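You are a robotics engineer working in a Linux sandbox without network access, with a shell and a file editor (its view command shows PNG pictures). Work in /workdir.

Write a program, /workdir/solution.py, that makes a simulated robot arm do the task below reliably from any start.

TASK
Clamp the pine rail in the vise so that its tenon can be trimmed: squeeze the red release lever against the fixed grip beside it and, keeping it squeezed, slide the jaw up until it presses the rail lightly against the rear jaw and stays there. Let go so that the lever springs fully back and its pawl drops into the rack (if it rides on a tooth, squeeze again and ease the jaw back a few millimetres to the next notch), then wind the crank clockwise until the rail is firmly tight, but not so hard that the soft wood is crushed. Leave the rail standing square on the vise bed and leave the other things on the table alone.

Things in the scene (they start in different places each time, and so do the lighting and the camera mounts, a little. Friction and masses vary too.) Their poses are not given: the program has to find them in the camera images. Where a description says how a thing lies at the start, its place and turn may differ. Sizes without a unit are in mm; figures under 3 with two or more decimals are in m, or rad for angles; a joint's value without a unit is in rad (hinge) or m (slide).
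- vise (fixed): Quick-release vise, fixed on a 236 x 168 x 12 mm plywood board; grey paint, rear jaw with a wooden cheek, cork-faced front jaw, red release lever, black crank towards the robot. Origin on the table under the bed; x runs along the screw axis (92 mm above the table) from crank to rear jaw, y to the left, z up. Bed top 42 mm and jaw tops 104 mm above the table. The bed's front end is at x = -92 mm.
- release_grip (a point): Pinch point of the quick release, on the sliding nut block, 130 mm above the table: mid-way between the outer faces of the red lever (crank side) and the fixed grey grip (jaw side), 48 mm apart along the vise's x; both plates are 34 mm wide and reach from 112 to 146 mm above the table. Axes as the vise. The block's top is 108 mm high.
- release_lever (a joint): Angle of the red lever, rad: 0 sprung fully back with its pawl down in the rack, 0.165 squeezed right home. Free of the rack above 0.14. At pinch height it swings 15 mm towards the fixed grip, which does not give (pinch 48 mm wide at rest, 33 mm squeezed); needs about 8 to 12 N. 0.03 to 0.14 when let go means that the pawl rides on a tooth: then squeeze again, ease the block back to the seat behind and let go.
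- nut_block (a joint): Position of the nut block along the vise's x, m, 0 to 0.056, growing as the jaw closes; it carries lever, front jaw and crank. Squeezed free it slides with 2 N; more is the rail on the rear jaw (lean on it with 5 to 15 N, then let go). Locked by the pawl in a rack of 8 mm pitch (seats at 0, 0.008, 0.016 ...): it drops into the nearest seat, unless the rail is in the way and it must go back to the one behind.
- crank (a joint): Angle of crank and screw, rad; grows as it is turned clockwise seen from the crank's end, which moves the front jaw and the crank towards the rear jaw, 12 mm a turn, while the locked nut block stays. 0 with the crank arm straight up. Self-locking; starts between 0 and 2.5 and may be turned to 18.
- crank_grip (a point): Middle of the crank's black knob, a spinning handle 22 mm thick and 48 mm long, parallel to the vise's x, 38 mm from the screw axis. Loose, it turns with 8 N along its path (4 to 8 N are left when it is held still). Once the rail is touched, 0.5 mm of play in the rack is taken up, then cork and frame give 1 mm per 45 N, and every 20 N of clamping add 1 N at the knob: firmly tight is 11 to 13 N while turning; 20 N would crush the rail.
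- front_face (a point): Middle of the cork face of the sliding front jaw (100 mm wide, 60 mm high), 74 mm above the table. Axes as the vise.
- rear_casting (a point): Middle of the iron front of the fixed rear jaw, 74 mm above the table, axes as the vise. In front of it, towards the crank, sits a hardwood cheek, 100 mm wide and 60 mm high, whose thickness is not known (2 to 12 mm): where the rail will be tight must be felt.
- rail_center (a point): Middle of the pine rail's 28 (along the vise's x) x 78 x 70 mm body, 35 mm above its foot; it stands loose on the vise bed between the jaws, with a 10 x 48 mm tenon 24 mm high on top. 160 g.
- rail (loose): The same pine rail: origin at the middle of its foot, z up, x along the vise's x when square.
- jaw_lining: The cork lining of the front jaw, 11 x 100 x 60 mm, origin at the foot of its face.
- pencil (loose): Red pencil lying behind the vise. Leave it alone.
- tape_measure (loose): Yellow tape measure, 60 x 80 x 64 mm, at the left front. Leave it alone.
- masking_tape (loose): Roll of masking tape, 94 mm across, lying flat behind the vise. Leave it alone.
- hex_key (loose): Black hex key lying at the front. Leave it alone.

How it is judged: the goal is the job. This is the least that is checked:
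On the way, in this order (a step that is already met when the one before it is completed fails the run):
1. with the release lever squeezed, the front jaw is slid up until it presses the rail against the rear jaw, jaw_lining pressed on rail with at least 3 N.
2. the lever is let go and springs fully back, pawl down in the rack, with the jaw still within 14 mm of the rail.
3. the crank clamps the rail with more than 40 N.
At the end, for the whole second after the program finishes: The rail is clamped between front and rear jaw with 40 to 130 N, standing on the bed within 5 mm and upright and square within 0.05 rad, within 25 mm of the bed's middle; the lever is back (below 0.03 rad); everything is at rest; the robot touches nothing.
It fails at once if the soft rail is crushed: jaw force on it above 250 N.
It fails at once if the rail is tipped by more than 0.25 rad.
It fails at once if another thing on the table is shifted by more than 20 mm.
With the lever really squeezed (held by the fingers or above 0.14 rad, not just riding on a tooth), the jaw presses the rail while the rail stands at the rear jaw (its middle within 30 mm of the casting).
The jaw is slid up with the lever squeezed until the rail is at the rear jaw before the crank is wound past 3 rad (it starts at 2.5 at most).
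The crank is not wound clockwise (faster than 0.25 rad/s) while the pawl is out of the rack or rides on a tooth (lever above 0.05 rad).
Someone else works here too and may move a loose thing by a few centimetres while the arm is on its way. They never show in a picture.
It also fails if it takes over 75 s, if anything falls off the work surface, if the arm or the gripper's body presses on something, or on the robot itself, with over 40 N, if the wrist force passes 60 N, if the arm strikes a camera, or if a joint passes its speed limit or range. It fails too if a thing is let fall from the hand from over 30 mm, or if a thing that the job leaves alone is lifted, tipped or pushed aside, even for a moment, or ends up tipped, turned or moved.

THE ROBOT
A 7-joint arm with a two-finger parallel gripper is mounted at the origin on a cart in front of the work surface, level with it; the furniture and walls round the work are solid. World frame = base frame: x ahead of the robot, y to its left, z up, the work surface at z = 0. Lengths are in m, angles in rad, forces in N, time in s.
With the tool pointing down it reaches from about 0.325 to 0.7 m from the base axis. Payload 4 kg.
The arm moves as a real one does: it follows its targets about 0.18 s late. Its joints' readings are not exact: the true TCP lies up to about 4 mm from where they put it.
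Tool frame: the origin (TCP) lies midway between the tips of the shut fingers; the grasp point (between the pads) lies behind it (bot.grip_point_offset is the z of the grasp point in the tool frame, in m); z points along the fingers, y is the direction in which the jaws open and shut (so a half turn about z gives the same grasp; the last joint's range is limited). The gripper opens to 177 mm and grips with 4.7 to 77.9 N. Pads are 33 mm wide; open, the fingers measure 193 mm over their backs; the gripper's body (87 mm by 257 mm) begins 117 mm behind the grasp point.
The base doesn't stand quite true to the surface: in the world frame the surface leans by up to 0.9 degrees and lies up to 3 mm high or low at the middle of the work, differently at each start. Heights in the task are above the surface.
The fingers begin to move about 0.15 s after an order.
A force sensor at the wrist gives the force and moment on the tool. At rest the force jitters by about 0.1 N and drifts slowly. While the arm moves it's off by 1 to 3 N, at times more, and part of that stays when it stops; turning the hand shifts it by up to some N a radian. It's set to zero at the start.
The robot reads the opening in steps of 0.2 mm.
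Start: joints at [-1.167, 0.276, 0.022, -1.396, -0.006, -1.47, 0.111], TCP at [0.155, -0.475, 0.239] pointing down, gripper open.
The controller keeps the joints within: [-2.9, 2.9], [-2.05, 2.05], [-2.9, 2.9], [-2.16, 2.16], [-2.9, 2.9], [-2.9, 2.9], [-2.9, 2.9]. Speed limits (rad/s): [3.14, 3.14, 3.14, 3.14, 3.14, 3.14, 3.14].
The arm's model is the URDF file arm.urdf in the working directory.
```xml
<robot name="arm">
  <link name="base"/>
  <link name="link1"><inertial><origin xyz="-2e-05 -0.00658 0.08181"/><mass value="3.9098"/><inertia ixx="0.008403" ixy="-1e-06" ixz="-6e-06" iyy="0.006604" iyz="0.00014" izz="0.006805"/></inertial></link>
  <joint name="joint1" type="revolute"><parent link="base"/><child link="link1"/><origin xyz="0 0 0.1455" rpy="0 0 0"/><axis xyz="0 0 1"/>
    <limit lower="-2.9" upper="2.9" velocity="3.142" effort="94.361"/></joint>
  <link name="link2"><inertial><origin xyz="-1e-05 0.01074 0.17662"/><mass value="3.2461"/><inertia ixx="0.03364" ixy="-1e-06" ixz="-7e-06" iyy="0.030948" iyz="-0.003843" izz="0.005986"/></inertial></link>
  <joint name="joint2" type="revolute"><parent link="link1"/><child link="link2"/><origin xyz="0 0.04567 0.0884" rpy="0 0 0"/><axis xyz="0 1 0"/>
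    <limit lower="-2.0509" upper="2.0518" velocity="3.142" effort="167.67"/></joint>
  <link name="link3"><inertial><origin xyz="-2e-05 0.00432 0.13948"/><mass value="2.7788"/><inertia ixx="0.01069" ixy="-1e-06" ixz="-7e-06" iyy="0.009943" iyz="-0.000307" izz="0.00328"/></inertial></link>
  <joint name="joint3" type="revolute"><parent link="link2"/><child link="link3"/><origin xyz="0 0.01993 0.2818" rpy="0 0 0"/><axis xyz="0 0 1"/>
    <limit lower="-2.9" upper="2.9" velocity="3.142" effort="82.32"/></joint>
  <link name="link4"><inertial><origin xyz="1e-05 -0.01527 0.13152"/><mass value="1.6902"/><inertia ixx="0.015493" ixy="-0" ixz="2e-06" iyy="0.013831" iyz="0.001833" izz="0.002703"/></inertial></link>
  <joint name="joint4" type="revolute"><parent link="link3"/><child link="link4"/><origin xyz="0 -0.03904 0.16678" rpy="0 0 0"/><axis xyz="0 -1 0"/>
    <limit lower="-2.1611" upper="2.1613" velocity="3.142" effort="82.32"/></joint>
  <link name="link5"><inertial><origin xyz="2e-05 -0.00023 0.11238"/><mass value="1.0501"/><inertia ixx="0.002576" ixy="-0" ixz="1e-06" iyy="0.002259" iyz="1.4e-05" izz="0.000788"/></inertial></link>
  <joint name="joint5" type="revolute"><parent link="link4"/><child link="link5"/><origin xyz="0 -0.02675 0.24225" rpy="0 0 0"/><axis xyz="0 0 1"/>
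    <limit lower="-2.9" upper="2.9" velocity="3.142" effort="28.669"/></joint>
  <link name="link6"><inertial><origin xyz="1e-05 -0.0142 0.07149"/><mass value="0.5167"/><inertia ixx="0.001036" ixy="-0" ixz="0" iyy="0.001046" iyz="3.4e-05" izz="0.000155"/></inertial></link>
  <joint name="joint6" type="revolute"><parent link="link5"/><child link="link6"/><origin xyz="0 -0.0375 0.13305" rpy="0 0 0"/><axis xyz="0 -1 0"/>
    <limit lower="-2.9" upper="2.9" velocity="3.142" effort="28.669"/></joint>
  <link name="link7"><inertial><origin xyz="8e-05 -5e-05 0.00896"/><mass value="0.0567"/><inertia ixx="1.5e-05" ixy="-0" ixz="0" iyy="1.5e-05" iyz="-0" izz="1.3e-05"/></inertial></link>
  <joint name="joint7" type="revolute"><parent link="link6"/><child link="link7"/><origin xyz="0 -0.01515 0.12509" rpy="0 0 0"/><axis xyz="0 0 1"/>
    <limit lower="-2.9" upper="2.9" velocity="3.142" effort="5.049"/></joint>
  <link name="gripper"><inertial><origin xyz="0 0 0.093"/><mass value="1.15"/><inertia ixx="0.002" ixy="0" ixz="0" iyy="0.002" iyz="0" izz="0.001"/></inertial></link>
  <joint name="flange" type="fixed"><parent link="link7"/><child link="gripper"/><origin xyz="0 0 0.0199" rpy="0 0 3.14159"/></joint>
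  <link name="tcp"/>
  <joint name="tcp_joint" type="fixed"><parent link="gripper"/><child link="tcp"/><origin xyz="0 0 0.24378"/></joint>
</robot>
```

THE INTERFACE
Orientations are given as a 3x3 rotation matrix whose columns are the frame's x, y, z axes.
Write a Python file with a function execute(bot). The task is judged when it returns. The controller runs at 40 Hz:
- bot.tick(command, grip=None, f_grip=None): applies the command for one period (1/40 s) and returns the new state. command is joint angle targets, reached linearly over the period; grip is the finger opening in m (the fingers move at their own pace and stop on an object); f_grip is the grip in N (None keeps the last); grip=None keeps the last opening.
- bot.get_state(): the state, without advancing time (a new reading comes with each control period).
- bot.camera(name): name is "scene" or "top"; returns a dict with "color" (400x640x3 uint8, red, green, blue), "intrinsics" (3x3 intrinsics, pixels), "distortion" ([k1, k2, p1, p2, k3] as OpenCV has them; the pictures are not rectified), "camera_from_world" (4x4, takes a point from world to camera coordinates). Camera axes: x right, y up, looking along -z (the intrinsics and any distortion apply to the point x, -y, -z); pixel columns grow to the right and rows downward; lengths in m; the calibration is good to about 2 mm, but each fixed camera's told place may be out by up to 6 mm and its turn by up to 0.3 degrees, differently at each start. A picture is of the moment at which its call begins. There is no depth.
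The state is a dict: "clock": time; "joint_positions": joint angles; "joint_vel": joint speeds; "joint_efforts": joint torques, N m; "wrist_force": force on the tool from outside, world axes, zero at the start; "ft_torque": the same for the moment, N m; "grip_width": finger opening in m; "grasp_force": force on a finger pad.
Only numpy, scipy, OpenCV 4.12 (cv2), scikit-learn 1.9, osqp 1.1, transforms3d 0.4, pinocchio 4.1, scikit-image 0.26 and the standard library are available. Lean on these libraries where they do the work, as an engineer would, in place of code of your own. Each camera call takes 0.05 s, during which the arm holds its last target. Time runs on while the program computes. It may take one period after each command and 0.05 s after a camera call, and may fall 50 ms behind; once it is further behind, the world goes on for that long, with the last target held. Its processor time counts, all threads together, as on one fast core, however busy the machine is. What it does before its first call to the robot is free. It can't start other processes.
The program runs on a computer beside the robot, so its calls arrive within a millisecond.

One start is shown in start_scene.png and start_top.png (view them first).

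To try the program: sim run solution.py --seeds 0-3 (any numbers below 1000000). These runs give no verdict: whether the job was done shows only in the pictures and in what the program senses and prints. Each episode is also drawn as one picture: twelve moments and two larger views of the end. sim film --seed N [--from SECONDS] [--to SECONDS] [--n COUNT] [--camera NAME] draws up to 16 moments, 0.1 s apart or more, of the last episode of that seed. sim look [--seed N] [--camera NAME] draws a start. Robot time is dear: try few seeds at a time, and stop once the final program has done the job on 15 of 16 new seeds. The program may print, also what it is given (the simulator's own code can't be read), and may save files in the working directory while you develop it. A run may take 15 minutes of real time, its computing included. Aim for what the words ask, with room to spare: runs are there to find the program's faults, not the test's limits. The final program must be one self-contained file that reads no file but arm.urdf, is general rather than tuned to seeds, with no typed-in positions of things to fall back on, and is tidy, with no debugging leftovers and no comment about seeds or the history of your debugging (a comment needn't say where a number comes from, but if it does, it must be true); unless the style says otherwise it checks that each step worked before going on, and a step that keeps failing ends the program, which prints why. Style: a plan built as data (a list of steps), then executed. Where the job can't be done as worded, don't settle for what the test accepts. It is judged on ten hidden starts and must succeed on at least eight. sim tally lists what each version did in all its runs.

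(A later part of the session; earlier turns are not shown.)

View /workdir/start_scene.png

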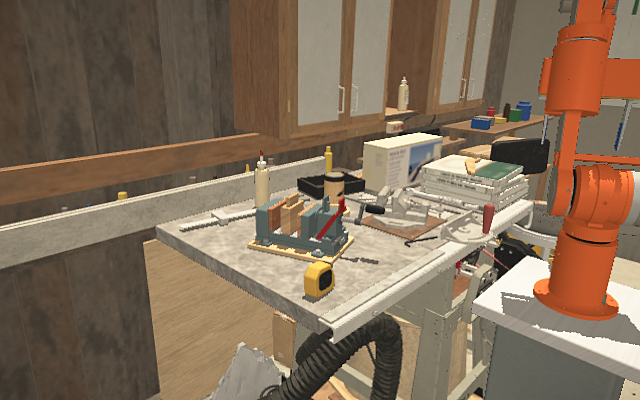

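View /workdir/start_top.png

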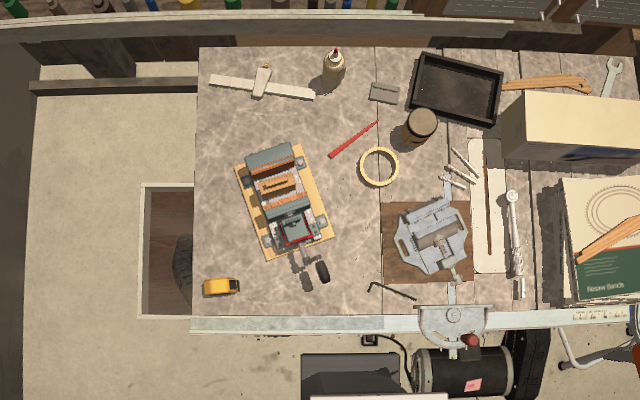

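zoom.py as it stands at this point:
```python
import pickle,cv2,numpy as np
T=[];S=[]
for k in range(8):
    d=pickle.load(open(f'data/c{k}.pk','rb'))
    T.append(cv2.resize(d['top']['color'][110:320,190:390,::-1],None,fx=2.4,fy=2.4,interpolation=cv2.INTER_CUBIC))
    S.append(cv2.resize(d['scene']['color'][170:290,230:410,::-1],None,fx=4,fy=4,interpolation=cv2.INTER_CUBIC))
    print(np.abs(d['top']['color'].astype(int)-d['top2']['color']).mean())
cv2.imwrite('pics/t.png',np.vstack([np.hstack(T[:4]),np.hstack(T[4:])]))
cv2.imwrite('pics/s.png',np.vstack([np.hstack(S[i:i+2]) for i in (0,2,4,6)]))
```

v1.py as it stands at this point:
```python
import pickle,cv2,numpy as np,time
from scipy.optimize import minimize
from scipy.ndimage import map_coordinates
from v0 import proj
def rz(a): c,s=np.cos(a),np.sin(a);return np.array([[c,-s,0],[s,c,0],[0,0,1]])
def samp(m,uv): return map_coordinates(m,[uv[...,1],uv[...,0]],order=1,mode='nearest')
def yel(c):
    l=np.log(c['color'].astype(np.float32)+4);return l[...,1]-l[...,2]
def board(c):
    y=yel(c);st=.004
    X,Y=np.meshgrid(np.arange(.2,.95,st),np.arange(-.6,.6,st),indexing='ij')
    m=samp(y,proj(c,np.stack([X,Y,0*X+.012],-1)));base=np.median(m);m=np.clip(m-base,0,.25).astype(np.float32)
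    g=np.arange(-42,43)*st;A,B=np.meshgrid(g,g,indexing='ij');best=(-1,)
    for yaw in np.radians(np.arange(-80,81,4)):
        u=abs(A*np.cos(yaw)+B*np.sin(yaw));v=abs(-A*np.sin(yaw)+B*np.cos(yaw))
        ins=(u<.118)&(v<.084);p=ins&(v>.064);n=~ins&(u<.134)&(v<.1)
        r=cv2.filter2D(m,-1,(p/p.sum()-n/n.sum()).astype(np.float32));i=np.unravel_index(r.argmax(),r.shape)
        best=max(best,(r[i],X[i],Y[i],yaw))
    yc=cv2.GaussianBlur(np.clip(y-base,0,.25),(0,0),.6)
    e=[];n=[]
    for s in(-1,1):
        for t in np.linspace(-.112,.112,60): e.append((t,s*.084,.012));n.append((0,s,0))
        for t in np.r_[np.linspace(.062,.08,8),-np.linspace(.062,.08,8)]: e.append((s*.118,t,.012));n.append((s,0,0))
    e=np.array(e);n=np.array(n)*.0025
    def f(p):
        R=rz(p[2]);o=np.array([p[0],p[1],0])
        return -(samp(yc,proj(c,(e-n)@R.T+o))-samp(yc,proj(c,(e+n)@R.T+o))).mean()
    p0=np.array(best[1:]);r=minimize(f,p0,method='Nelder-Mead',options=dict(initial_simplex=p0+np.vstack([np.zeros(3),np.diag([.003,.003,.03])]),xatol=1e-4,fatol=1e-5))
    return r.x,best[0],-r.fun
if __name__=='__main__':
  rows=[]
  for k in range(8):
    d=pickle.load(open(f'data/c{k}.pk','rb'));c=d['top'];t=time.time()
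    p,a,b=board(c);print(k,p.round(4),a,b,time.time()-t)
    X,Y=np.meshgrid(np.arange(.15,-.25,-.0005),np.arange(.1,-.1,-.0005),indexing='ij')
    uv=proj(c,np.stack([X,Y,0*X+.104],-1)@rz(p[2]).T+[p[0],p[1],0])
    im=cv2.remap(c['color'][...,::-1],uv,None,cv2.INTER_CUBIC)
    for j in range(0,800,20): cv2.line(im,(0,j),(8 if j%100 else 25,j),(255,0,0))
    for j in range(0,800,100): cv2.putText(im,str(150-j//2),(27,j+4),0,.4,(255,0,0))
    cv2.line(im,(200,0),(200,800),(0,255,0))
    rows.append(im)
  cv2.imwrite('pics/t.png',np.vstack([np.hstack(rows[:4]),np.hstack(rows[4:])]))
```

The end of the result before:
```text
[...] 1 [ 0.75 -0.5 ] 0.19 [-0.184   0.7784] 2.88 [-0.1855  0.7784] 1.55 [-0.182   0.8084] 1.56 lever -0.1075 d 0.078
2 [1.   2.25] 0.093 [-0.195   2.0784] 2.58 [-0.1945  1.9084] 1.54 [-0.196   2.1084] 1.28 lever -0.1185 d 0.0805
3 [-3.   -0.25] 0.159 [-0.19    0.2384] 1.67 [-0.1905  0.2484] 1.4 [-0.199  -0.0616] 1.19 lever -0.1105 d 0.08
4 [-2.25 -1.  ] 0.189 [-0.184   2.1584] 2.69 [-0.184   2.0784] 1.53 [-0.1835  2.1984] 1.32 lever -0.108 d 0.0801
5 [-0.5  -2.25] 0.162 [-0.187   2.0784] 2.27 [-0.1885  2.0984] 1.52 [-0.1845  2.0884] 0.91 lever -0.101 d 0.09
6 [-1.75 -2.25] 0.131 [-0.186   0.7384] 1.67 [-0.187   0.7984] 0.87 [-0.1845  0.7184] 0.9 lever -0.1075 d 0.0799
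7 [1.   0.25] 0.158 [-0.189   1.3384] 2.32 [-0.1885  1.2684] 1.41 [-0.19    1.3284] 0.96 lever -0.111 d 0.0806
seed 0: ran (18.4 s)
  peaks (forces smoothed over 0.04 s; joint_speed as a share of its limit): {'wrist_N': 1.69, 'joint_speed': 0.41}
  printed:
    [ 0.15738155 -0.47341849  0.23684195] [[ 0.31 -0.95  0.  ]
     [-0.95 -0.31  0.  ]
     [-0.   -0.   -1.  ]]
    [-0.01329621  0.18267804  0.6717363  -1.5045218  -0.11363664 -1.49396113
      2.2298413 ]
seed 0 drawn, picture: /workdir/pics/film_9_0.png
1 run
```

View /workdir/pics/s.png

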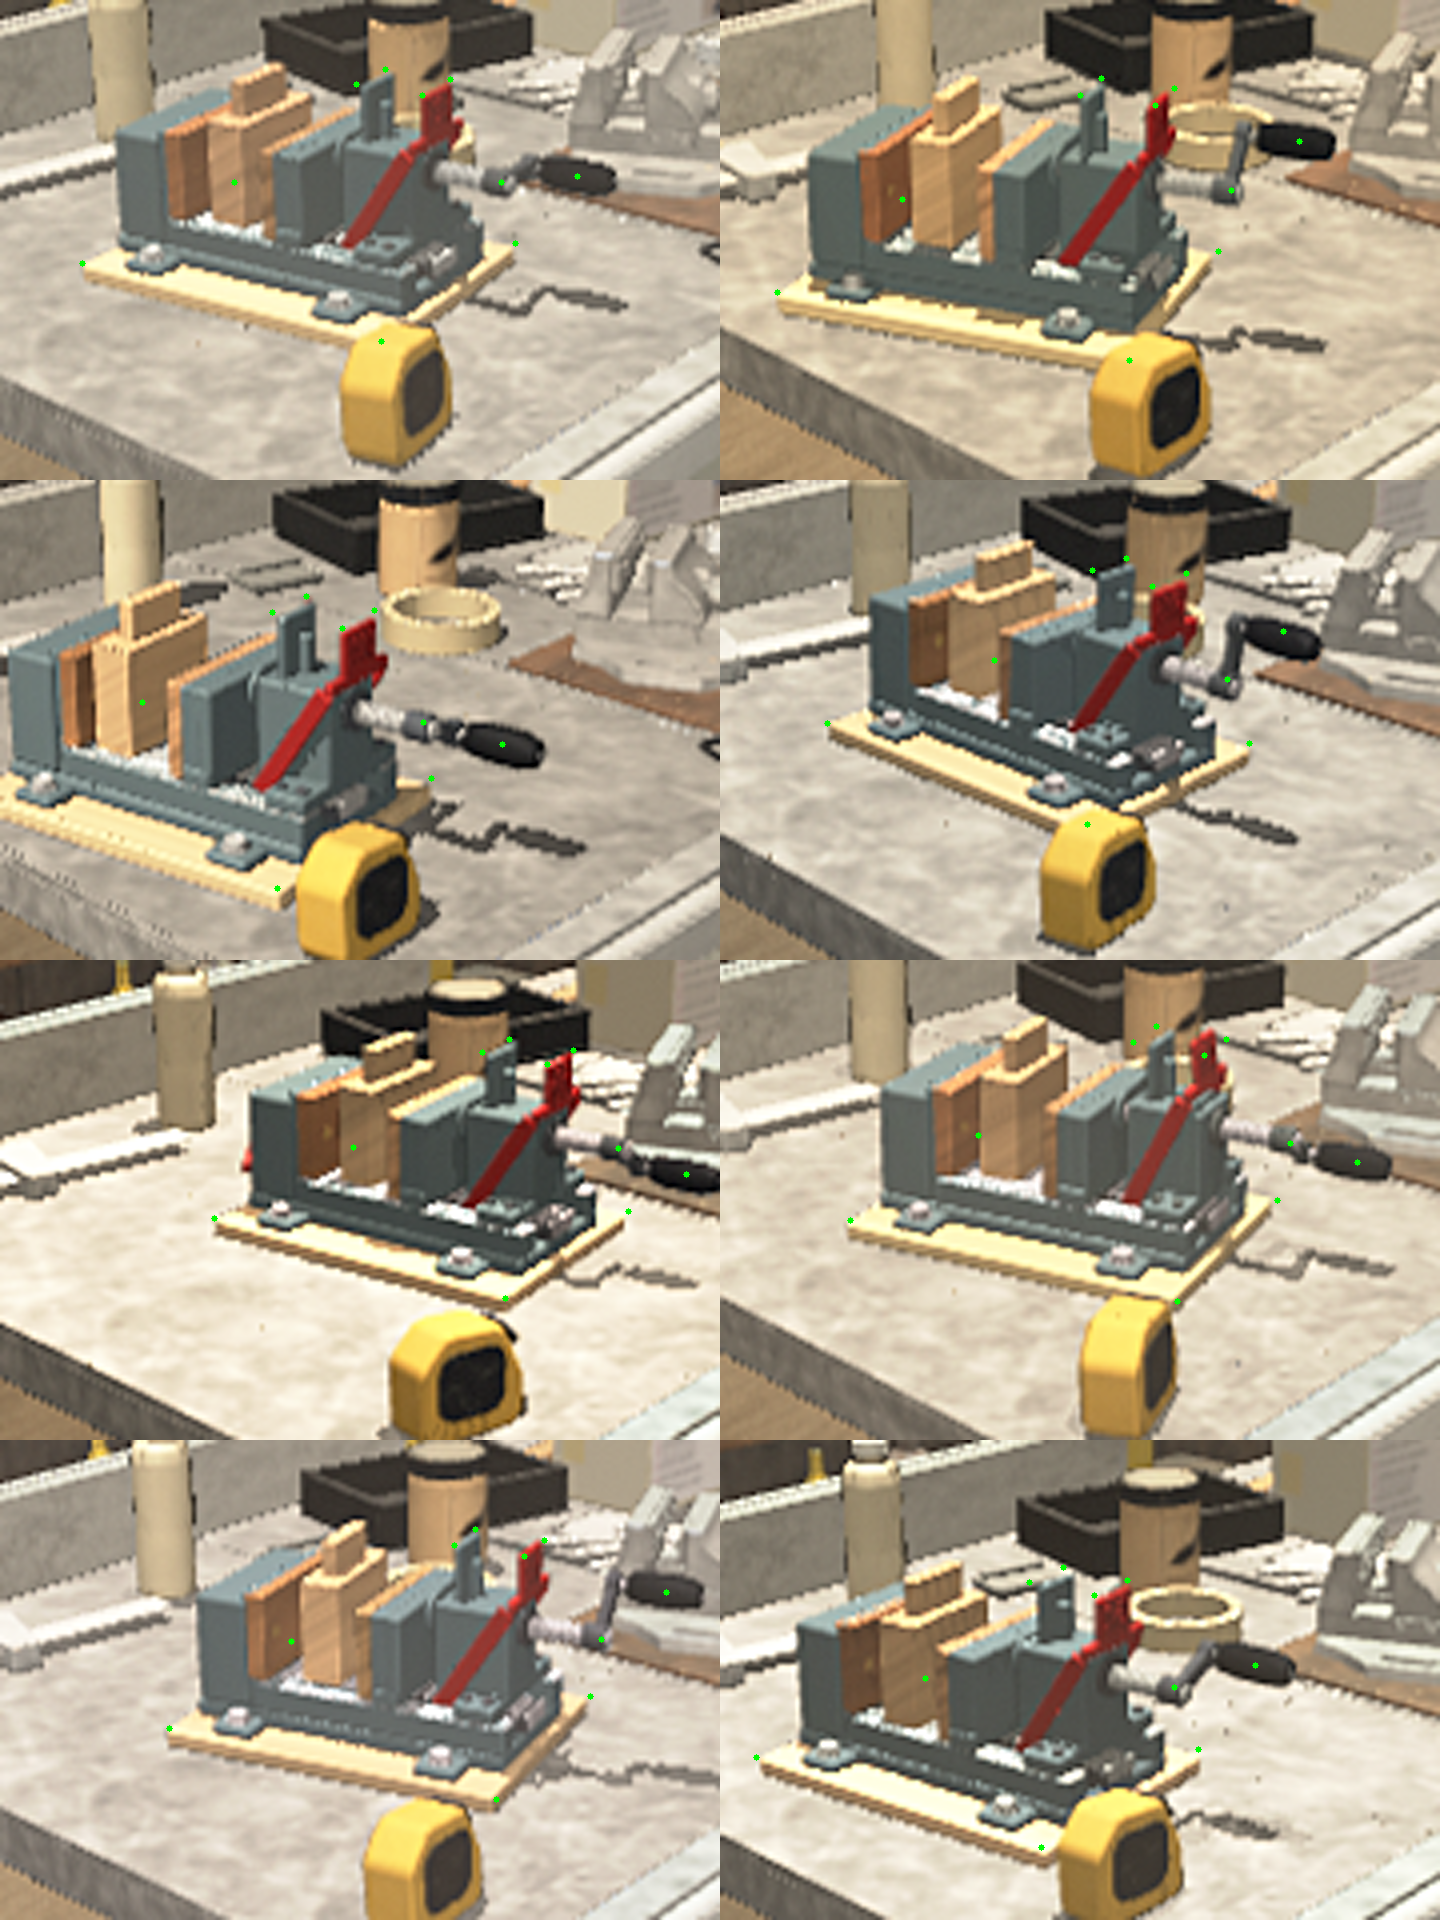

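```bash
cd /workdir; cat > plot.py <<'E'
import cv2,numpy as np
def plot(t,panels,fn,W=1700,H=220):
    out=[]
    for name,Y in panels:
        Y=np.asarray(Y,float).reshape(len(t),-1);im=np.full((H,W,3),255,np.uint8);lo,hi=Y.min(),Y.max()+1e-9
        X=(60+(t-t[0])/(t[-1]-t[0])*(W-70))
        for v in np.linspace(lo,hi,6):
            y=int(H-15-(v-lo)/(hi-lo)*(H-30));cv2.line(im,(60,y),(W,y),(225,)*3);cv2.putText(im,f'{v:.4g}',(0,y+4),0,.4,(0,0,0))
        for s in range(int(t[0])+1,int(t[-1])+1):
            x=int(np.interp(s,t,X));cv2.line(im,(x,0),(x,H),(235,)*3);cv2.putText(im,str(s),(x,H-2),0,.35,(0,0,0))
        for y,c in zip(Y.T,[(0,0,255),(0,160,0),(255,0,0),(0,0,0),(200,0,200),(0,180,200),(150,150,0)]):
            cv2.polylines(im,[np.stack([X,H-15-(y-lo)/(hi-lo)*(H-30)],1).astype(np.int32)],False,c,1,cv2.LINE_AA)
        cv2.putText(im,name,(70,12),0,.5,(0,0,0));out.append(im)
    cv2.imwrite(fn,np.vstack(out))
E
python - <<'E'
import pickle,numpy as np,cv2
from plot import plot
L,a,b=pickle.load(open('air.pk','rb'));g=lambda k:np.array([l[k] for l in L])
t=g('clock');m=t>5
plot(t[m],[('F',g('wrist_force')[m]),('T',g('ft_torque')[m]),('p-pm',1e3*(g('p')-g('pm'))[m]),('p[t-7]-pm',1e3*(np.roll(g('p'),7,0)-g('pm'))[m]),('w',g('grip_width')[m]*1e3),('gf',g('grasp_force')[m])],'pics/p.png')
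cv2.imwrite('pics/s.png',np.hstack([cv2.resize(x['color'][0:260,280:480,::-1],None,fx=4,fy=4,interpolation=cv2.INTER_CUBIC) for x in(a,b)]))
E
```

View /workdir/pics/p.png

View /workdir/pics/s.png

View /workdir/pics/film_9_0.png

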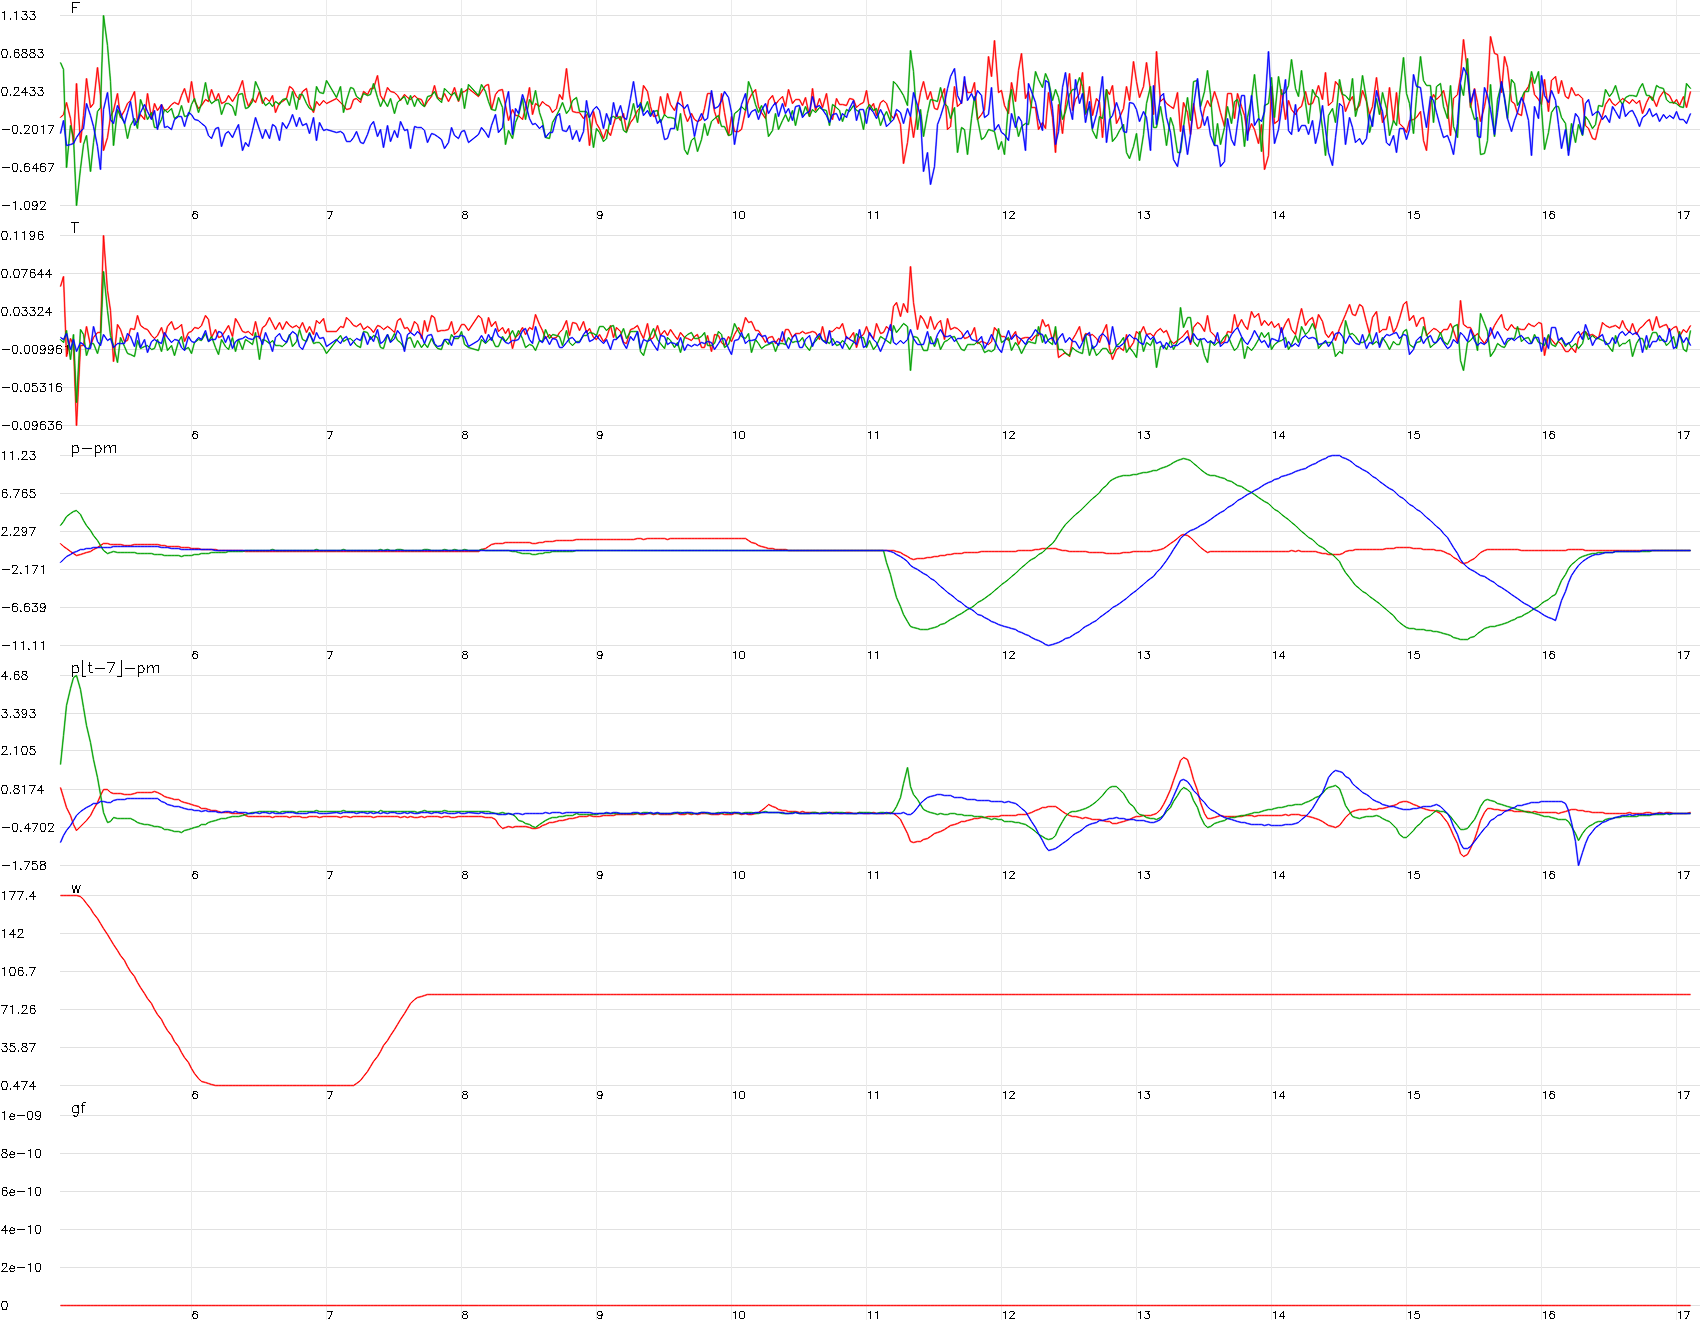

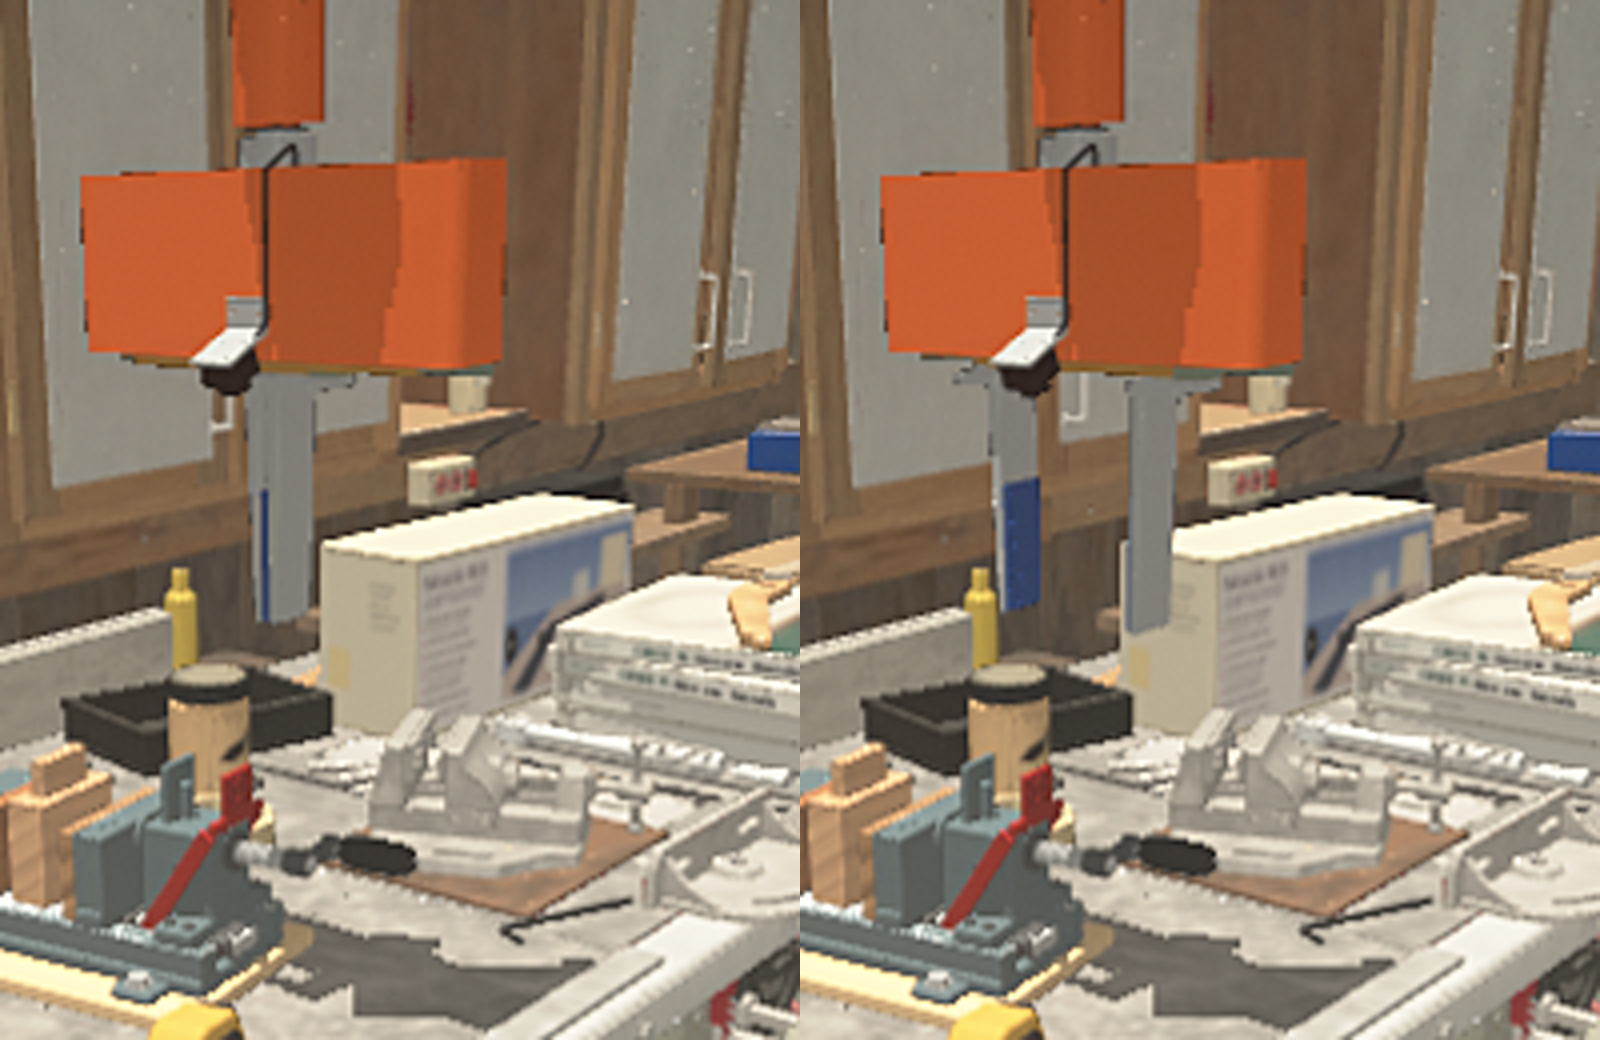

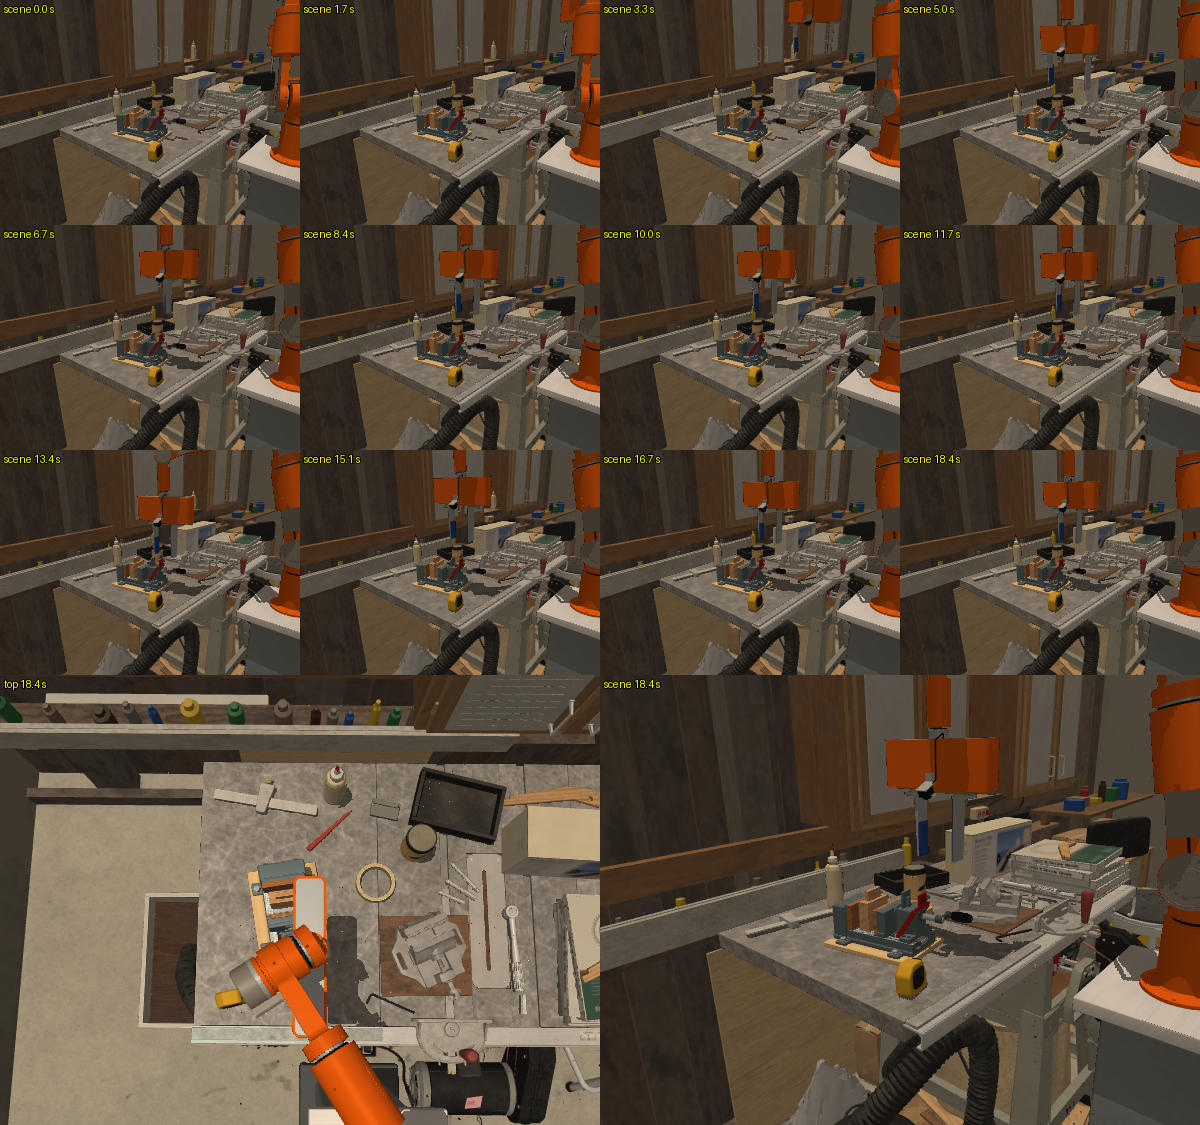

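```bash
cd /workdir; cat > solution.py <<'E'
"""Clamp the pine rail in the quick-release vise.

The cameras give the vise's pose and the crank's angle; everything finer is felt.
Positions and forces are in the vise's axes, from the middle of its board on the table,
in m, N and rad. The job itself is the list PLAN at the end of the file.
"""
import cv2
import numpy as np
import pinocchio as pin
from scipy.ndimage import map_coordinates
from scipy.optimize import minimize

DT = 1 / 40
EX, EY, EZ = np.eye(3)

# The vise
BOARD_HALF_X, BOARD_HALF_Y, BOARD_TOP = 0.118, 0.084, 0.012
JAW_TOP = 0.104
AXIS_Z = 0.092
CRANK_RADIUS = 0.038
LEAD = 0.012 / (2 * np.pi)      # jaw travel per radian of crank
PINCH_Z = 0.130
PINCH_REST, PINCH_HOME = 0.048, 0.033
KNOB_TO_GRIP = 0.128            # knob's middle to the fixed grip's outer face, crank at 0
KNOB_TO_JAW = 0.161             # knob's middle to the middle of the front jaw's iron top
KNOB_WIDTH = 0.022
BLOCK_TRAVEL = 0.056

# The hand: its axes in the vise's when the fingers open along the screw, and across it
ALONG = np.array([[0., 1, 0], [1, 0, 0], [0, 0, -1]])
ACROSS = np.diag([1., -1, -1])
TRAVEL_Z = 0.36
HOVER_Z = 0.175
LIGHT_GRIP, LEVER_GRIP, KNOB_GRIP = 4.7, 25.0, 35.0
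FORCE_LIMIT = 40.0


class Failure(Exception):
    """A step did not work."""


def require(condition, why):
    if not condition:
        raise Failure(why)


def radial(angle):
    """Direction from the screw axis to the knob."""
    return np.stack([0 * angle, -np.sin(angle), np.cos(angle)], -1)


# ---------------------------------------------------------------- seeing

class Frame:
    """A frame on the table."""

    def __init__(self, x=0.0, y=0.0, yaw=0.0):
        self.origin = np.array([x, y, 0.0])
        self.axes = pin.exp3(yaw * EZ)

    def to_world(self, points):
        return np.asarray(points) @ self.axes.T + self.origin

    def from_world(self, points):
        return (points - self.origin) @ self.axes


class Picture:
    """A camera picture, as colour ratios that lighting and shadows hardly change."""

    def __init__(self, bot, name):
        self.camera = bot.camera(name)
        color = self.camera["color"].astype(np.float32)
        log = np.log(color + 4)
        self.yellow = log[..., 1] - log[..., 2]
        self.bright = np.log(color.max(2) + 20)
        self.eye = np.linalg.inv(self.camera["camera_from_world"])[:3, 3]
        self.shift = np.zeros(2)

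    def pixels(self, points):
        pose = np.diag([1., -1, -1]) @ self.camera["camera_from_world"][:3]
        local = points.reshape(-1, 3) @ pose[:, :3].T + pose[:, 3]
        uv, _ = cv2.projectPoints(local, np.zeros(3), np.zeros(3), self.camera["intrinsics"],
                                  np.asarray(self.camera["distortion"], float))
        return uv.reshape(points.shape[:-1] + (2,)) + self.shift

    def at(self, channel, points):
        return sample(channel, self.pixels(points))


def sample(channel, uv):
    return map_coordinates(channel, [uv[..., 1], uv[..., 0]], order=1, mode="nearest")


def grid(*axes):
    return np.stack(np.meshgrid(*axes, indexing="ij"), -1)


def best_on_grid(score, *axes):
    candidates = grid(*axes).reshape(-1, len(axes))
    scores = score(candidates)
    return candidates[scores.argmax()], scores.max()


def find_board(top):
    """The frame of the plywood board, whose yellow margins show beside the vise."""
    cell = 0.004
    table = grid(np.arange(0.2, 0.95, cell), np.arange(-0.6, 0.6, cell), [BOARD_TOP])[:, :, 0]
    plan = top.at(top.yellow, table)
    background = np.median(plan)
    plan = np.clip(plan - background, 0, 0.25)
    offsets = grid(*[np.arange(-42, 43) * cell] * 2)
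    matches = []
    for yaw in np.radians(np.arange(-88, 89, 4)):
        u, v = np.moveaxis(abs(offsets @ Frame(yaw=yaw).axes[:2, :2]), -1, 0)
        board = (u < BOARD_HALF_X) & (v < BOARD_HALF_Y)
        margin = board & (v > BOARD_HALF_Y - 0.02)
        around = ~board & (u < BOARD_HALF_X + 0.016) & (v < BOARD_HALF_Y + 0.016)
        match = cv2.filter2D(plan, -1, np.float32(margin / margin.sum() - around / around.sum()))
        matches.append((match.max(), *table.reshape(-1, 3)[match.argmax(), :2], yaw))
    guess = np.array(max(matches)[1:])

    edges = [((x, side * BOARD_HALF_Y, BOARD_TOP), side * EY)
             for side in (-1, 1) for x in np.linspace(-0.112, 0.112, 60)]
    edges += [((end * BOARD_HALF_X, side * y, BOARD_TOP), end * EX)
              for end in (-1, 1) for side in (-1, 1) for y in np.linspace(0.062, 0.08, 8)]
    points, normals = map(np.array, zip(*edges))
    pairs = np.stack([points - 0.0025 * normals, points + 0.0025 * normals])
    yellow = cv2.GaussianBlur(np.clip(top.yellow - background, 0, 0.25), (0, 0), 0.6)

    def misfit(pose):
        inside, outside = top.at(yellow, Frame(*pose).to_world(pairs))
        return np.mean(outside - inside)

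    simplex = guess + np.vstack([np.zeros(3), np.diag([0.003, 0.003, 0.03])])
    fit = minimize(misfit, guess, method="Nelder-Mead",
                   options=dict(initial_simplex=simplex, xatol=1e-4, fatol=1e-5))
    require(-fit.fun > 0.08, "the vise's board is not to be seen")
    return Frame(*fit.x)


def align_on_board(scene, vise):
    """Shift the side picture so that it agrees with the top one on where the board is."""
    near = np.sign(vise.from_world(scene.eye)[1])
    side = grid(np.linspace(-0.11, 0.11, 60), [near * BOARD_HALF_Y], [0.0]).reshape(-1, 3)
    end = grid([BOARD_HALF_X], near * np.linspace(0.064, 0.08, 10), [BOARD_TOP]).reshape(-1, 3)
    points = np.vstack([side, end, end])
    normals = np.repeat([-EZ, EX, EZ], [len(side), len(end), len(end)], axis=0)
    inside = scene.pixels(vise.to_world(points - 0.003 * normals))
    outside = scene.pixels(vise.to_world(points + 0.003 * normals))
    yellow = np.clip(scene.yellow - np.median(sample(scene.yellow, outside)), -0.1, 0.25)

    def contrast(shifts):
        return (sample(yellow, inside + shifts[:, None]) - sample(yellow, outside + shifts[:, None])).mean(1)

    scene.shift, _ = best_on_grid(contrast, *[np.arange(-9, 9, 0.25)] * 2)


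def find_knob(pictures, vise):
    """The black knob's x and the crank's angle that fit all the pictures best."""
    def darkness(picture, centres):
        across = np.cross(vise.from_world(picture.eye) - centres.mean(0), EX)
        across /= np.linalg.norm(across)

        def brightness(half_length, half_width):
            outline = [x * EX + s * half_width * across for x in np.linspace(-0.018, 0.018, 7) for s in (-1, 1)]
            outline += [s * half_length * EX + w * across for s in (-1, 1) for w in (-0.004, 0, 0.004)]
            return picture.at(picture.bright, vise.to_world(centres[:, None] + outline)).mean(1)

        return brightness(0.027, 0.014) - brightness(0.021, 0.007)

    def score(candidates):
        centres = candidates[:, :1] * EX + AXIS_Z * EZ + CRANK_RADIUS * radial(candidates[:, 1])
        return np.mean([darkness(picture, centres) for picture in pictures], axis=0)

    (x, angle), _ = best_on_grid(score, np.arange(-0.215, -0.13, 0.003), np.arange(-0.3, 2.9, 0.08))
    (x, angle), contrast = best_on_grid(score, x + np.linspace(-0.004, 0.004, 17),
                                        angle + np.linspace(-0.12, 0.12, 25))
    require(contrast > 0.4, "the crank's knob is not to be seen")
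    return x, angle


# ---------------------------------------------------------------- moving

class Hand:
    """Position control of the finger tips, with the wrist force, in a frame on the table."""

    def __init__(self, bot):
        self.bot = bot
        self.model = pin.buildModelFromUrdf("arm.urdf")
        self.data = self.model.createData()
        self.tcp = self.model.getFrameId("tcp")
        self.state = bot.get_state()
        self.q = np.array(self.state["joint_positions"])
        self.grip, self.grip_force = self.width, LIGHT_GRIP
        self.bias = np.zeros(3)
        self.use_frame(Frame())

    def use_frame(self, frame):
        self.frame = frame
        self.target, self.axes = self.pose(self.q)

    def pose(self, q):
        pin.framesForwardKinematics(self.model, self.data, q)
        pose = self.data.oMf[self.tcp]
        return self.frame.from_world(pose.translation), self.frame.axes.T @ pose.rotation

    @property
    def position(self):
        return self.pose(np.asarray(self.state["joint_positions"]))[0]

    @property
    def force(self):
        return (self.state["wrist_force"] - self.bias) @ self.frame.axes

    @property
    def width(self):
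        return self.state["grip_width"]

    def solve(self):
        """Joints for the target pose; the spare freedom keeps the elbow upright."""
        q = self.q.copy()
        q[2] *= 0.98
        for _ in range(4):
            position, axes = self.pose(q)
            error = np.r_[self.frame.axes @ (self.target - position),
                          self.frame.axes @ pin.log3(self.axes @ axes.T)]
            jacobian = pin.computeFrameJacobian(self.model, self.data, q, self.tcp, pin.LOCAL_WORLD_ALIGNED)
            q += jacobian.T @ np.linalg.solve(jacobian @ jacobian.T + 1e-5 * np.eye(6), error)
        within = np.all(abs(q) < self.model.upperPositionLimit - 0.02) and abs(q - self.q).max() < 2.8 * DT
        require(within and np.linalg.norm(error) < 1e-3, "the arm cannot follow its path")
        return q

    def tick(self, step=0.0):
        self.target = self.target + step
        self.q = self.solve()
        self.state = self.bot.tick(self.q, grip=float(self.grip), f_grip=self.grip_force)
        require(np.linalg.norm(self.force) < FORCE_LIMIT, "too much force on the wrist")

    def wait(self, seconds):
        for _ in ticks(seconds):
            self.tick()

    def tare(self):
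        """Come to rest, touching nothing, and zero the force."""
        self.wait(0.3)
        readings = []
        for _ in ticks(0.2):
            self.tick()
            readings.append(self.state["wrist_force"])
        self.bias = np.mean(readings, axis=0)

    def follow(self, path, seconds, axes=None, guard=12.0):
        """Move smoothly along path(0..1), turning to axes; stop short of pressing on anything."""
        start = self.axes
        turn = np.zeros(3) if axes is None else pin.log3(axes @ start.T)
        for t in np.linspace(0, 1, len(ticks(seconds)) + 1)[1:]:
            s = t ** 3 * (10 - 15 * t + 6 * t * t)
            self.target, self.axes = path(s), pin.exp3(s * turn) @ start
            self.tick()
            if np.linalg.norm(self.force) > guard:
                self.target = self.position
                self.tick()
                raise Failure("the hand met something on its way")

    def move(self, goal, speed=0.15, axes=None, **options):
        start, goal = self.target, np.asarray(goal, float)
        turn = 0 if axes is None else np.linalg.norm(pin.log3(axes @ self.axes.T))
        seconds = max(0.5, np.linalg.norm(goal - start) / speed, turn / 1.0)
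        self.follow(lambda s: start + s * (goal - start), seconds, axes, **options)

    def rise(self, height):
        self.move([*self.target[:2], height])

    def give(self, directions, wanted=0.0, gain=0.0004):
        """One period's step that brings the force towards the wanted one in these directions."""
        return np.clip(gain * (self.force - wanted) * directions, -0.015, 0.015) * DT

    def pinch_lightly(self, direction):
        """Shut the fingers with the least force, centring them on what lies between; return its width."""
        self.grip_force = LIGHT_GRIP
        self.grip = self.width
        widths = []
        for _ in ticks(5):
            self.grip = max(self.grip - 0.05 * DT, self.width - 0.015, 0)
            self.tick(self.give(direction, gain=0.001))
            widths = widths[-9:] + [self.width]
            shut = self.width - self.grip > 0.014 and np.ptp(widths) < 0.0003
            if shut and abs(self.force @ direction) < 1.0:
                return self.width
        raise Failure("the fingers did not settle on anything")


def ticks(seconds):
    return range(round(seconds / DT))


# ---------------------------------------------------------------- the steps

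class Job:
    """What the steps share: the hand and what is known of the vise so far."""

    def __init__(self, bot):
        self.bot = bot
        self.hand = Hand(bot)
        self.vise = None
        self.crank = None       # crank angle
        self.grip_x = None      # outer face of the fixed grip
        self.pressed_x = None   # grip_x with the jaw pressing the rail
        self.table_z = 0.0      # the table's height as the arm feels it

    @property
    def knob_x(self):
        return self.grip_x - KNOB_TO_GRIP + LEAD * self.crank

    def tip_height(self, grasp_height):
        return self.table_z + grasp_height + self.bot.grip_point_offset

    def feel_grip(self):
        """With a finger on the fixed grip, note where it is."""
        self.grip_x = self.hand.position[0] + self.hand.width / 2


def survey(job):
    top, scene = Picture(job.bot, "top"), Picture(job.bot, "scene")
    job.vise = find_board(top)
    align_on_board(scene, job.vise)
    knob_x, job.crank = find_knob([top, scene], job.vise)
    job.grip_x = knob_x + KNOB_TO_GRIP - LEAD * job.crank
    job.hand.use_frame(job.vise)
    return f"vise at {job.vise.origin[:2].round(3)}, crank at {job.crank:.2f} rad"


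def swing_over_jaw(job):
    """Rise clear of the clutter and swing round the base to above the front jaw."""
    hand = job.hand
    hand.grip = 0.0
    hand.rise(TRAVEL_Z)
    above = np.array([job.knob_x + KNOB_TO_JAW, 0, TRAVEL_Z])
    start, goal = (complex(*job.vise.to_world(p)[:2]) for p in (hand.target, above))

    def arc(s):
        point = start * (goal / start) ** s
        return job.vise.from_world(np.array([point.real, point.imag, TRAVEL_Z]))

    hand.follow(arc, 3.0, ALONG)
    hand.move([*above[:2], HOVER_Z], speed=0.2)


def feel_height(job):
    """Touch the top of the front jaw with the shut fingers."""
    hand = job.hand
    hand.move([*hand.target[:2], JAW_TOP + 0.012], speed=0.08)
    hand.tare()
    while hand.force[2] < 2.5:
        require(hand.target[2] > JAW_TOP - 0.014, "the jaw's top is not where it was seen")
        hand.tick(-0.008 * DT * EZ)
    job.table_z = hand.position[2] - JAW_TOP
    hand.target = hand.position + 0.001 * EZ
    hand.follow(lambda s, p=hand.target: p + s * (HOVER_Z - p[2]) * EZ, 0.7, guard=FORCE_LIMIT)
    return f"table at {job.table_z * 1000:+.1f} mm"


def straddle_release(job):
    hand = job.hand
    hand.grip = PINCH_REST + 0.034
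    x = job.grip_x - PINCH_REST / 2
    hand.move([x, 0, HOVER_Z], speed=0.1)
    hand.wait(0.2)
    hand.move([x, 0, job.tip_height(PINCH_Z)], speed=0.06)
    hand.tare()
    width = hand.pinch_lightly(EX)
    require(PINCH_HOME - 0.002 < width < PINCH_REST + 0.003, "the lever and grip are not between the fingers")
    job.feel_grip()
    return f"pinch {width * 1000:.1f} mm"


def work_lever(hand, width):
    """Bring the fingers to a width while the one on the fixed grip stays where it is."""
    hand.grip, hand.grip_force = hand.width, LEVER_GRIP
    count = len(ticks(max(abs(width - hand.grip) / 0.018, 0.2)))
    change = (width - hand.grip) / count
    for _ in range(count):
        hand.grip += change
        hand.tick(-change / 2 * EX + hand.give(EX))


def squeeze(job):
    hand = job.hand
    work_lever(hand, PINCH_HOME)
    hand.grip = PINCH_HOME - 0.01
    for _ in ticks(0.6):
        hand.tick(hand.give(EX))
    require(abs(hand.width - PINCH_HOME) < 0.002, f"the lever is not home (pinch {hand.width * 1000:.1f} mm)")
    job.feel_grip()
    return f"pinch {hand.width * 1000:.1f} mm"


def slide_up(job, lean):
    """Push the squeezed block until the jaw has the rail against the rear jaw and stays there."""
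    hand = job.hand
    start = hand.position[0]
    recent = []
    while True:
        require(hand.target[0] - start < BLOCK_TRAVEL + 0.004, "the jaw never met the rail")
        push = -hand.force[0]
        speed = 0.008 if push < 0.55 * lean else 0.0003 * (lean - push)
        hand.tick(speed * DT * EX + hand.give(EY + EZ, gain=0.0002))
        recent = recent[-23:] + [(hand.position[0], push)]
        places, pushes = np.transpose(recent)
        if len(recent) == 24 and np.ptp(places) < 0.0003 and pushes.min() > 0.7 * lean:
            break
    require(hand.width < PINCH_HOME + 0.002, "the lever slipped")
    job.feel_grip()
    job.pressed_x = job.grip_x
    return f"slid {(hand.position[0] - start) * 1000:.1f} mm, leaning with {pushes.mean():.1f} N"


def let_go(job):
    """Let the lever spring back, then gauge it with a pinch too light to move it."""
    hand = job.hand
    work_lever(hand, PINCH_REST)
    hand.grip = PINCH_REST + 0.012
    hand.wait(0.6)
    width = hand.pinch_lightly(EX)
    job.feel_grip()
    require(width > PINCH_REST - 0.0015, f"the pawl rides on a tooth (pinch {width * 1000:.1f} mm)")
    gap = job.pressed_x - job.grip_x
    return f"pinch {width * 1000:.1f} mm, jaw {gap * 1000:.1f} mm from the rail"


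def ease_back(job, distance):
    hand = job.hand
    hand.move(hand.target - distance * EX, speed=0.008, guard=20)
    hand.wait(0.3)


def leave_release(job):
    hand = job.hand
    hand.grip = PINCH_REST + 0.016
    hand.wait(0.4)
    hand.rise(HOVER_Z)


def take_knob(job):
    hand = job.hand
    hand.grip = KNOB_WIDTH + 0.036
    knob = CRANK_RADIUS * radial(job.crank) + [job.knob_x - 0.003, 0, job.tip_height(AXIS_Z - 0.006)]
    hand.move([*knob[:2], HOVER_Z], axes=ACROSS)
    hand.move(knob, speed=0.08)
    hand.tare()
    width = hand.pinch_lightly(EY)
    require(abs(width - KNOB_WIDTH) < 0.004, "the knob is not between the fingers")
    hand.grip, hand.grip_force = 0.0, KNOB_GRIP
    for _ in ticks(0.5):
        hand.tick(hand.give(EY))
    return f"knob {hand.width * 1000:.1f} mm"


def wind(job, tight):
    """Carry the knob round until it takes the tight force; the circle gives way to sideways force."""
    hand = job.hand
    start = angle = job.crank
    touch = start + (job.pressed_x - job.grip_x) / LEAD
    centre = hand.target - CRANK_RADIUS * radial(angle)
    speed, efforts = 0.0, []
    while len(efforts) < 8 or np.mean(efforts) < tight:
        require(angle < touch + 3.0, "the crank does not tighten")
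        require(abs(hand.width - KNOB_WIDTH) < 0.004, "the knob slipped from the fingers")
        speed += np.clip((0.7 if angle < touch else 0.35) - speed, -DT, DT)
        angle += speed * DT
        outward = hand.position - centre
        outward[0] = 0
        outward /= np.linalg.norm(outward)
        centre += LEAD * speed * DT * EX + hand.give(EX) + 0.0004 * (hand.force @ outward) * DT * outward
        hand.target = centre + CRANK_RADIUS * radial(angle)
        hand.tick()
        efforts = efforts[-7:] + [-hand.force @ np.cross(EX, outward)]
    job.crank = angle
    return f"{np.mean(efforts):.1f} N after {angle - start:.2f} rad, {angle - touch:.2f} rad past the touch"


def leave_knob(job):
    hand = job.hand
    for _ in ticks(0.6):
        hand.tick(hand.give(np.ones(3)))
    hand.grip = KNOB_WIDTH + 0.024
    hand.wait(0.5)
    hand.rise(HOVER_Z + 0.03)
    hand.wait(0.3)


# Each step: its name, what to do, and what to do before trying it again (up to TRIES in all).
TRIES = 3
PLAN = [
    ("find the vise", survey, {}, [(lambda job: job.hand.wait(0.3), {})]),
    ("swing over the vise", swing_over_jaw, {}, None),
    ("feel its height", feel_height, {}, None),
    ("take the release", straddle_release, {}, None),
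    ("squeeze the lever", squeeze, {}, None),
    ("slide the jaw up", slide_up, dict(lean=10.0), None),
    ("let the lever go", let_go, {}, [(squeeze, {}), (ease_back, dict(distance=0.005))]),
    ("leave the release", leave_release, {}, None),
    ("take the knob", take_knob, {}, None),
    ("wind the crank", wind, dict(tight=12.0), None),
    ("leave the knob", leave_knob, {}, None),
]


def run_step(job, name, action, options, remedy):
    for tries_left in reversed(range(TRIES if remedy else 1)):
        try:
            print(f"{name}: {action(job, **options) or 'done'}")
            return
        except Failure as failure:
            if not tries_left:
                raise
            print(f"{name}: {failure}; trying again")
            for fix, fix_options in remedy:
                fix(job, **fix_options)


def execute(bot):
    job = Job(bot)
    for step in PLAN:
        try:
            run_step(job, *step)
        except Failure as failure:
            print(f"Stopped, could not {step[0]}: {failure}")
            return
E
cat > mk.sh <<'E'
#!/bin/bash
cat solution.py > dev.py
cat >> dev.py <<'X'

import pickle, builtins
_ex=execute; _LOG=[]; _TXT=[]; _J=[]; _IM=[]
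_tick=Hand.tick
def _t(self,step=0.0):
    try: _tick(self,step)
    finally: _LOG.append(dict(self.state,tg=self.target.copy(),pm=self.position,F=self.force,g=self.grip,q=self.q.copy()))
Hand.tick=_t
def print(s):
    s=f"{_LOG[-1]['clock'] if _LOG else 0:5.1f} {s}";_TXT.append(s);builtins.print(s)
class _B:
    def __init__(s,b): s.b=b
    def __getattr__(s,k): return getattr(s.b,k)
    def camera(s,n): c=s.b.camera(n);_IM.append((n,c));return c
def execute(bot):
    b=_B(bot)
    try: _ex(b)
    finally:
        b.camera('top');b.camera('scene')
        v=_IM[0][1]['camera_from_world'];n='logs/%04d.pk'%(int(abs(v.sum())*1e7)%10000);builtins.print(n)
        pickle.dump((_LOG,_TXT,_IM),open(n,'wb'))
X
E
cat > pl.py <<'E'
import pickle,sys,numpy as np
from plot import plot
L,T,I=pickle.load(open(sys.argv[1],'rb'));g=lambda k:np.array([l[k] for l in L])
t=g('clock');m=(t>float(sys.argv[2]))&(t<float(sys.argv[3]));pm=g('pm')[m]
plot(t[m],[('F',g('F')[m]),('pm',1e3*(pm-pm[0])),('tg-pm',1e3*(g('tg')[m]-pm)),('w,cmd',np.c_[g('grip_width'),g('g')][m]*1e3),('gf',g('grasp_force')[m])],sys.argv[4] if len(sys.argv)>4 else 'pics/p.png',H=260)
E
mkdir -p logs; chmod +x mk.sh; ./mk.sh; sim run dev.py --seeds 0
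```

```text
seed 0: ran (14.83 s, 0.18 s of it while the program computed)
  peaks (forces smoothed over 0.04 s; joint_speed as a share of its limit): {'wrist_N': 18.51, 'joint_speed': 0.34}
  printed:
      0.0 find the vise: vise at [0.602 0.209], crank at 1.67 rad
      5.0 swing over the vise: done
      8.4 feel its height: table at +2.3 mm
     12.0 take the release: pinch 48.2 mm
     13.4 Stopped, could not squeeze the lever: the lever is not home (pinch 41.7 mm)
    logs/7386.pk
seed 0 drawn, picture: /workdir/pics/film_10_0.png
1 run
```

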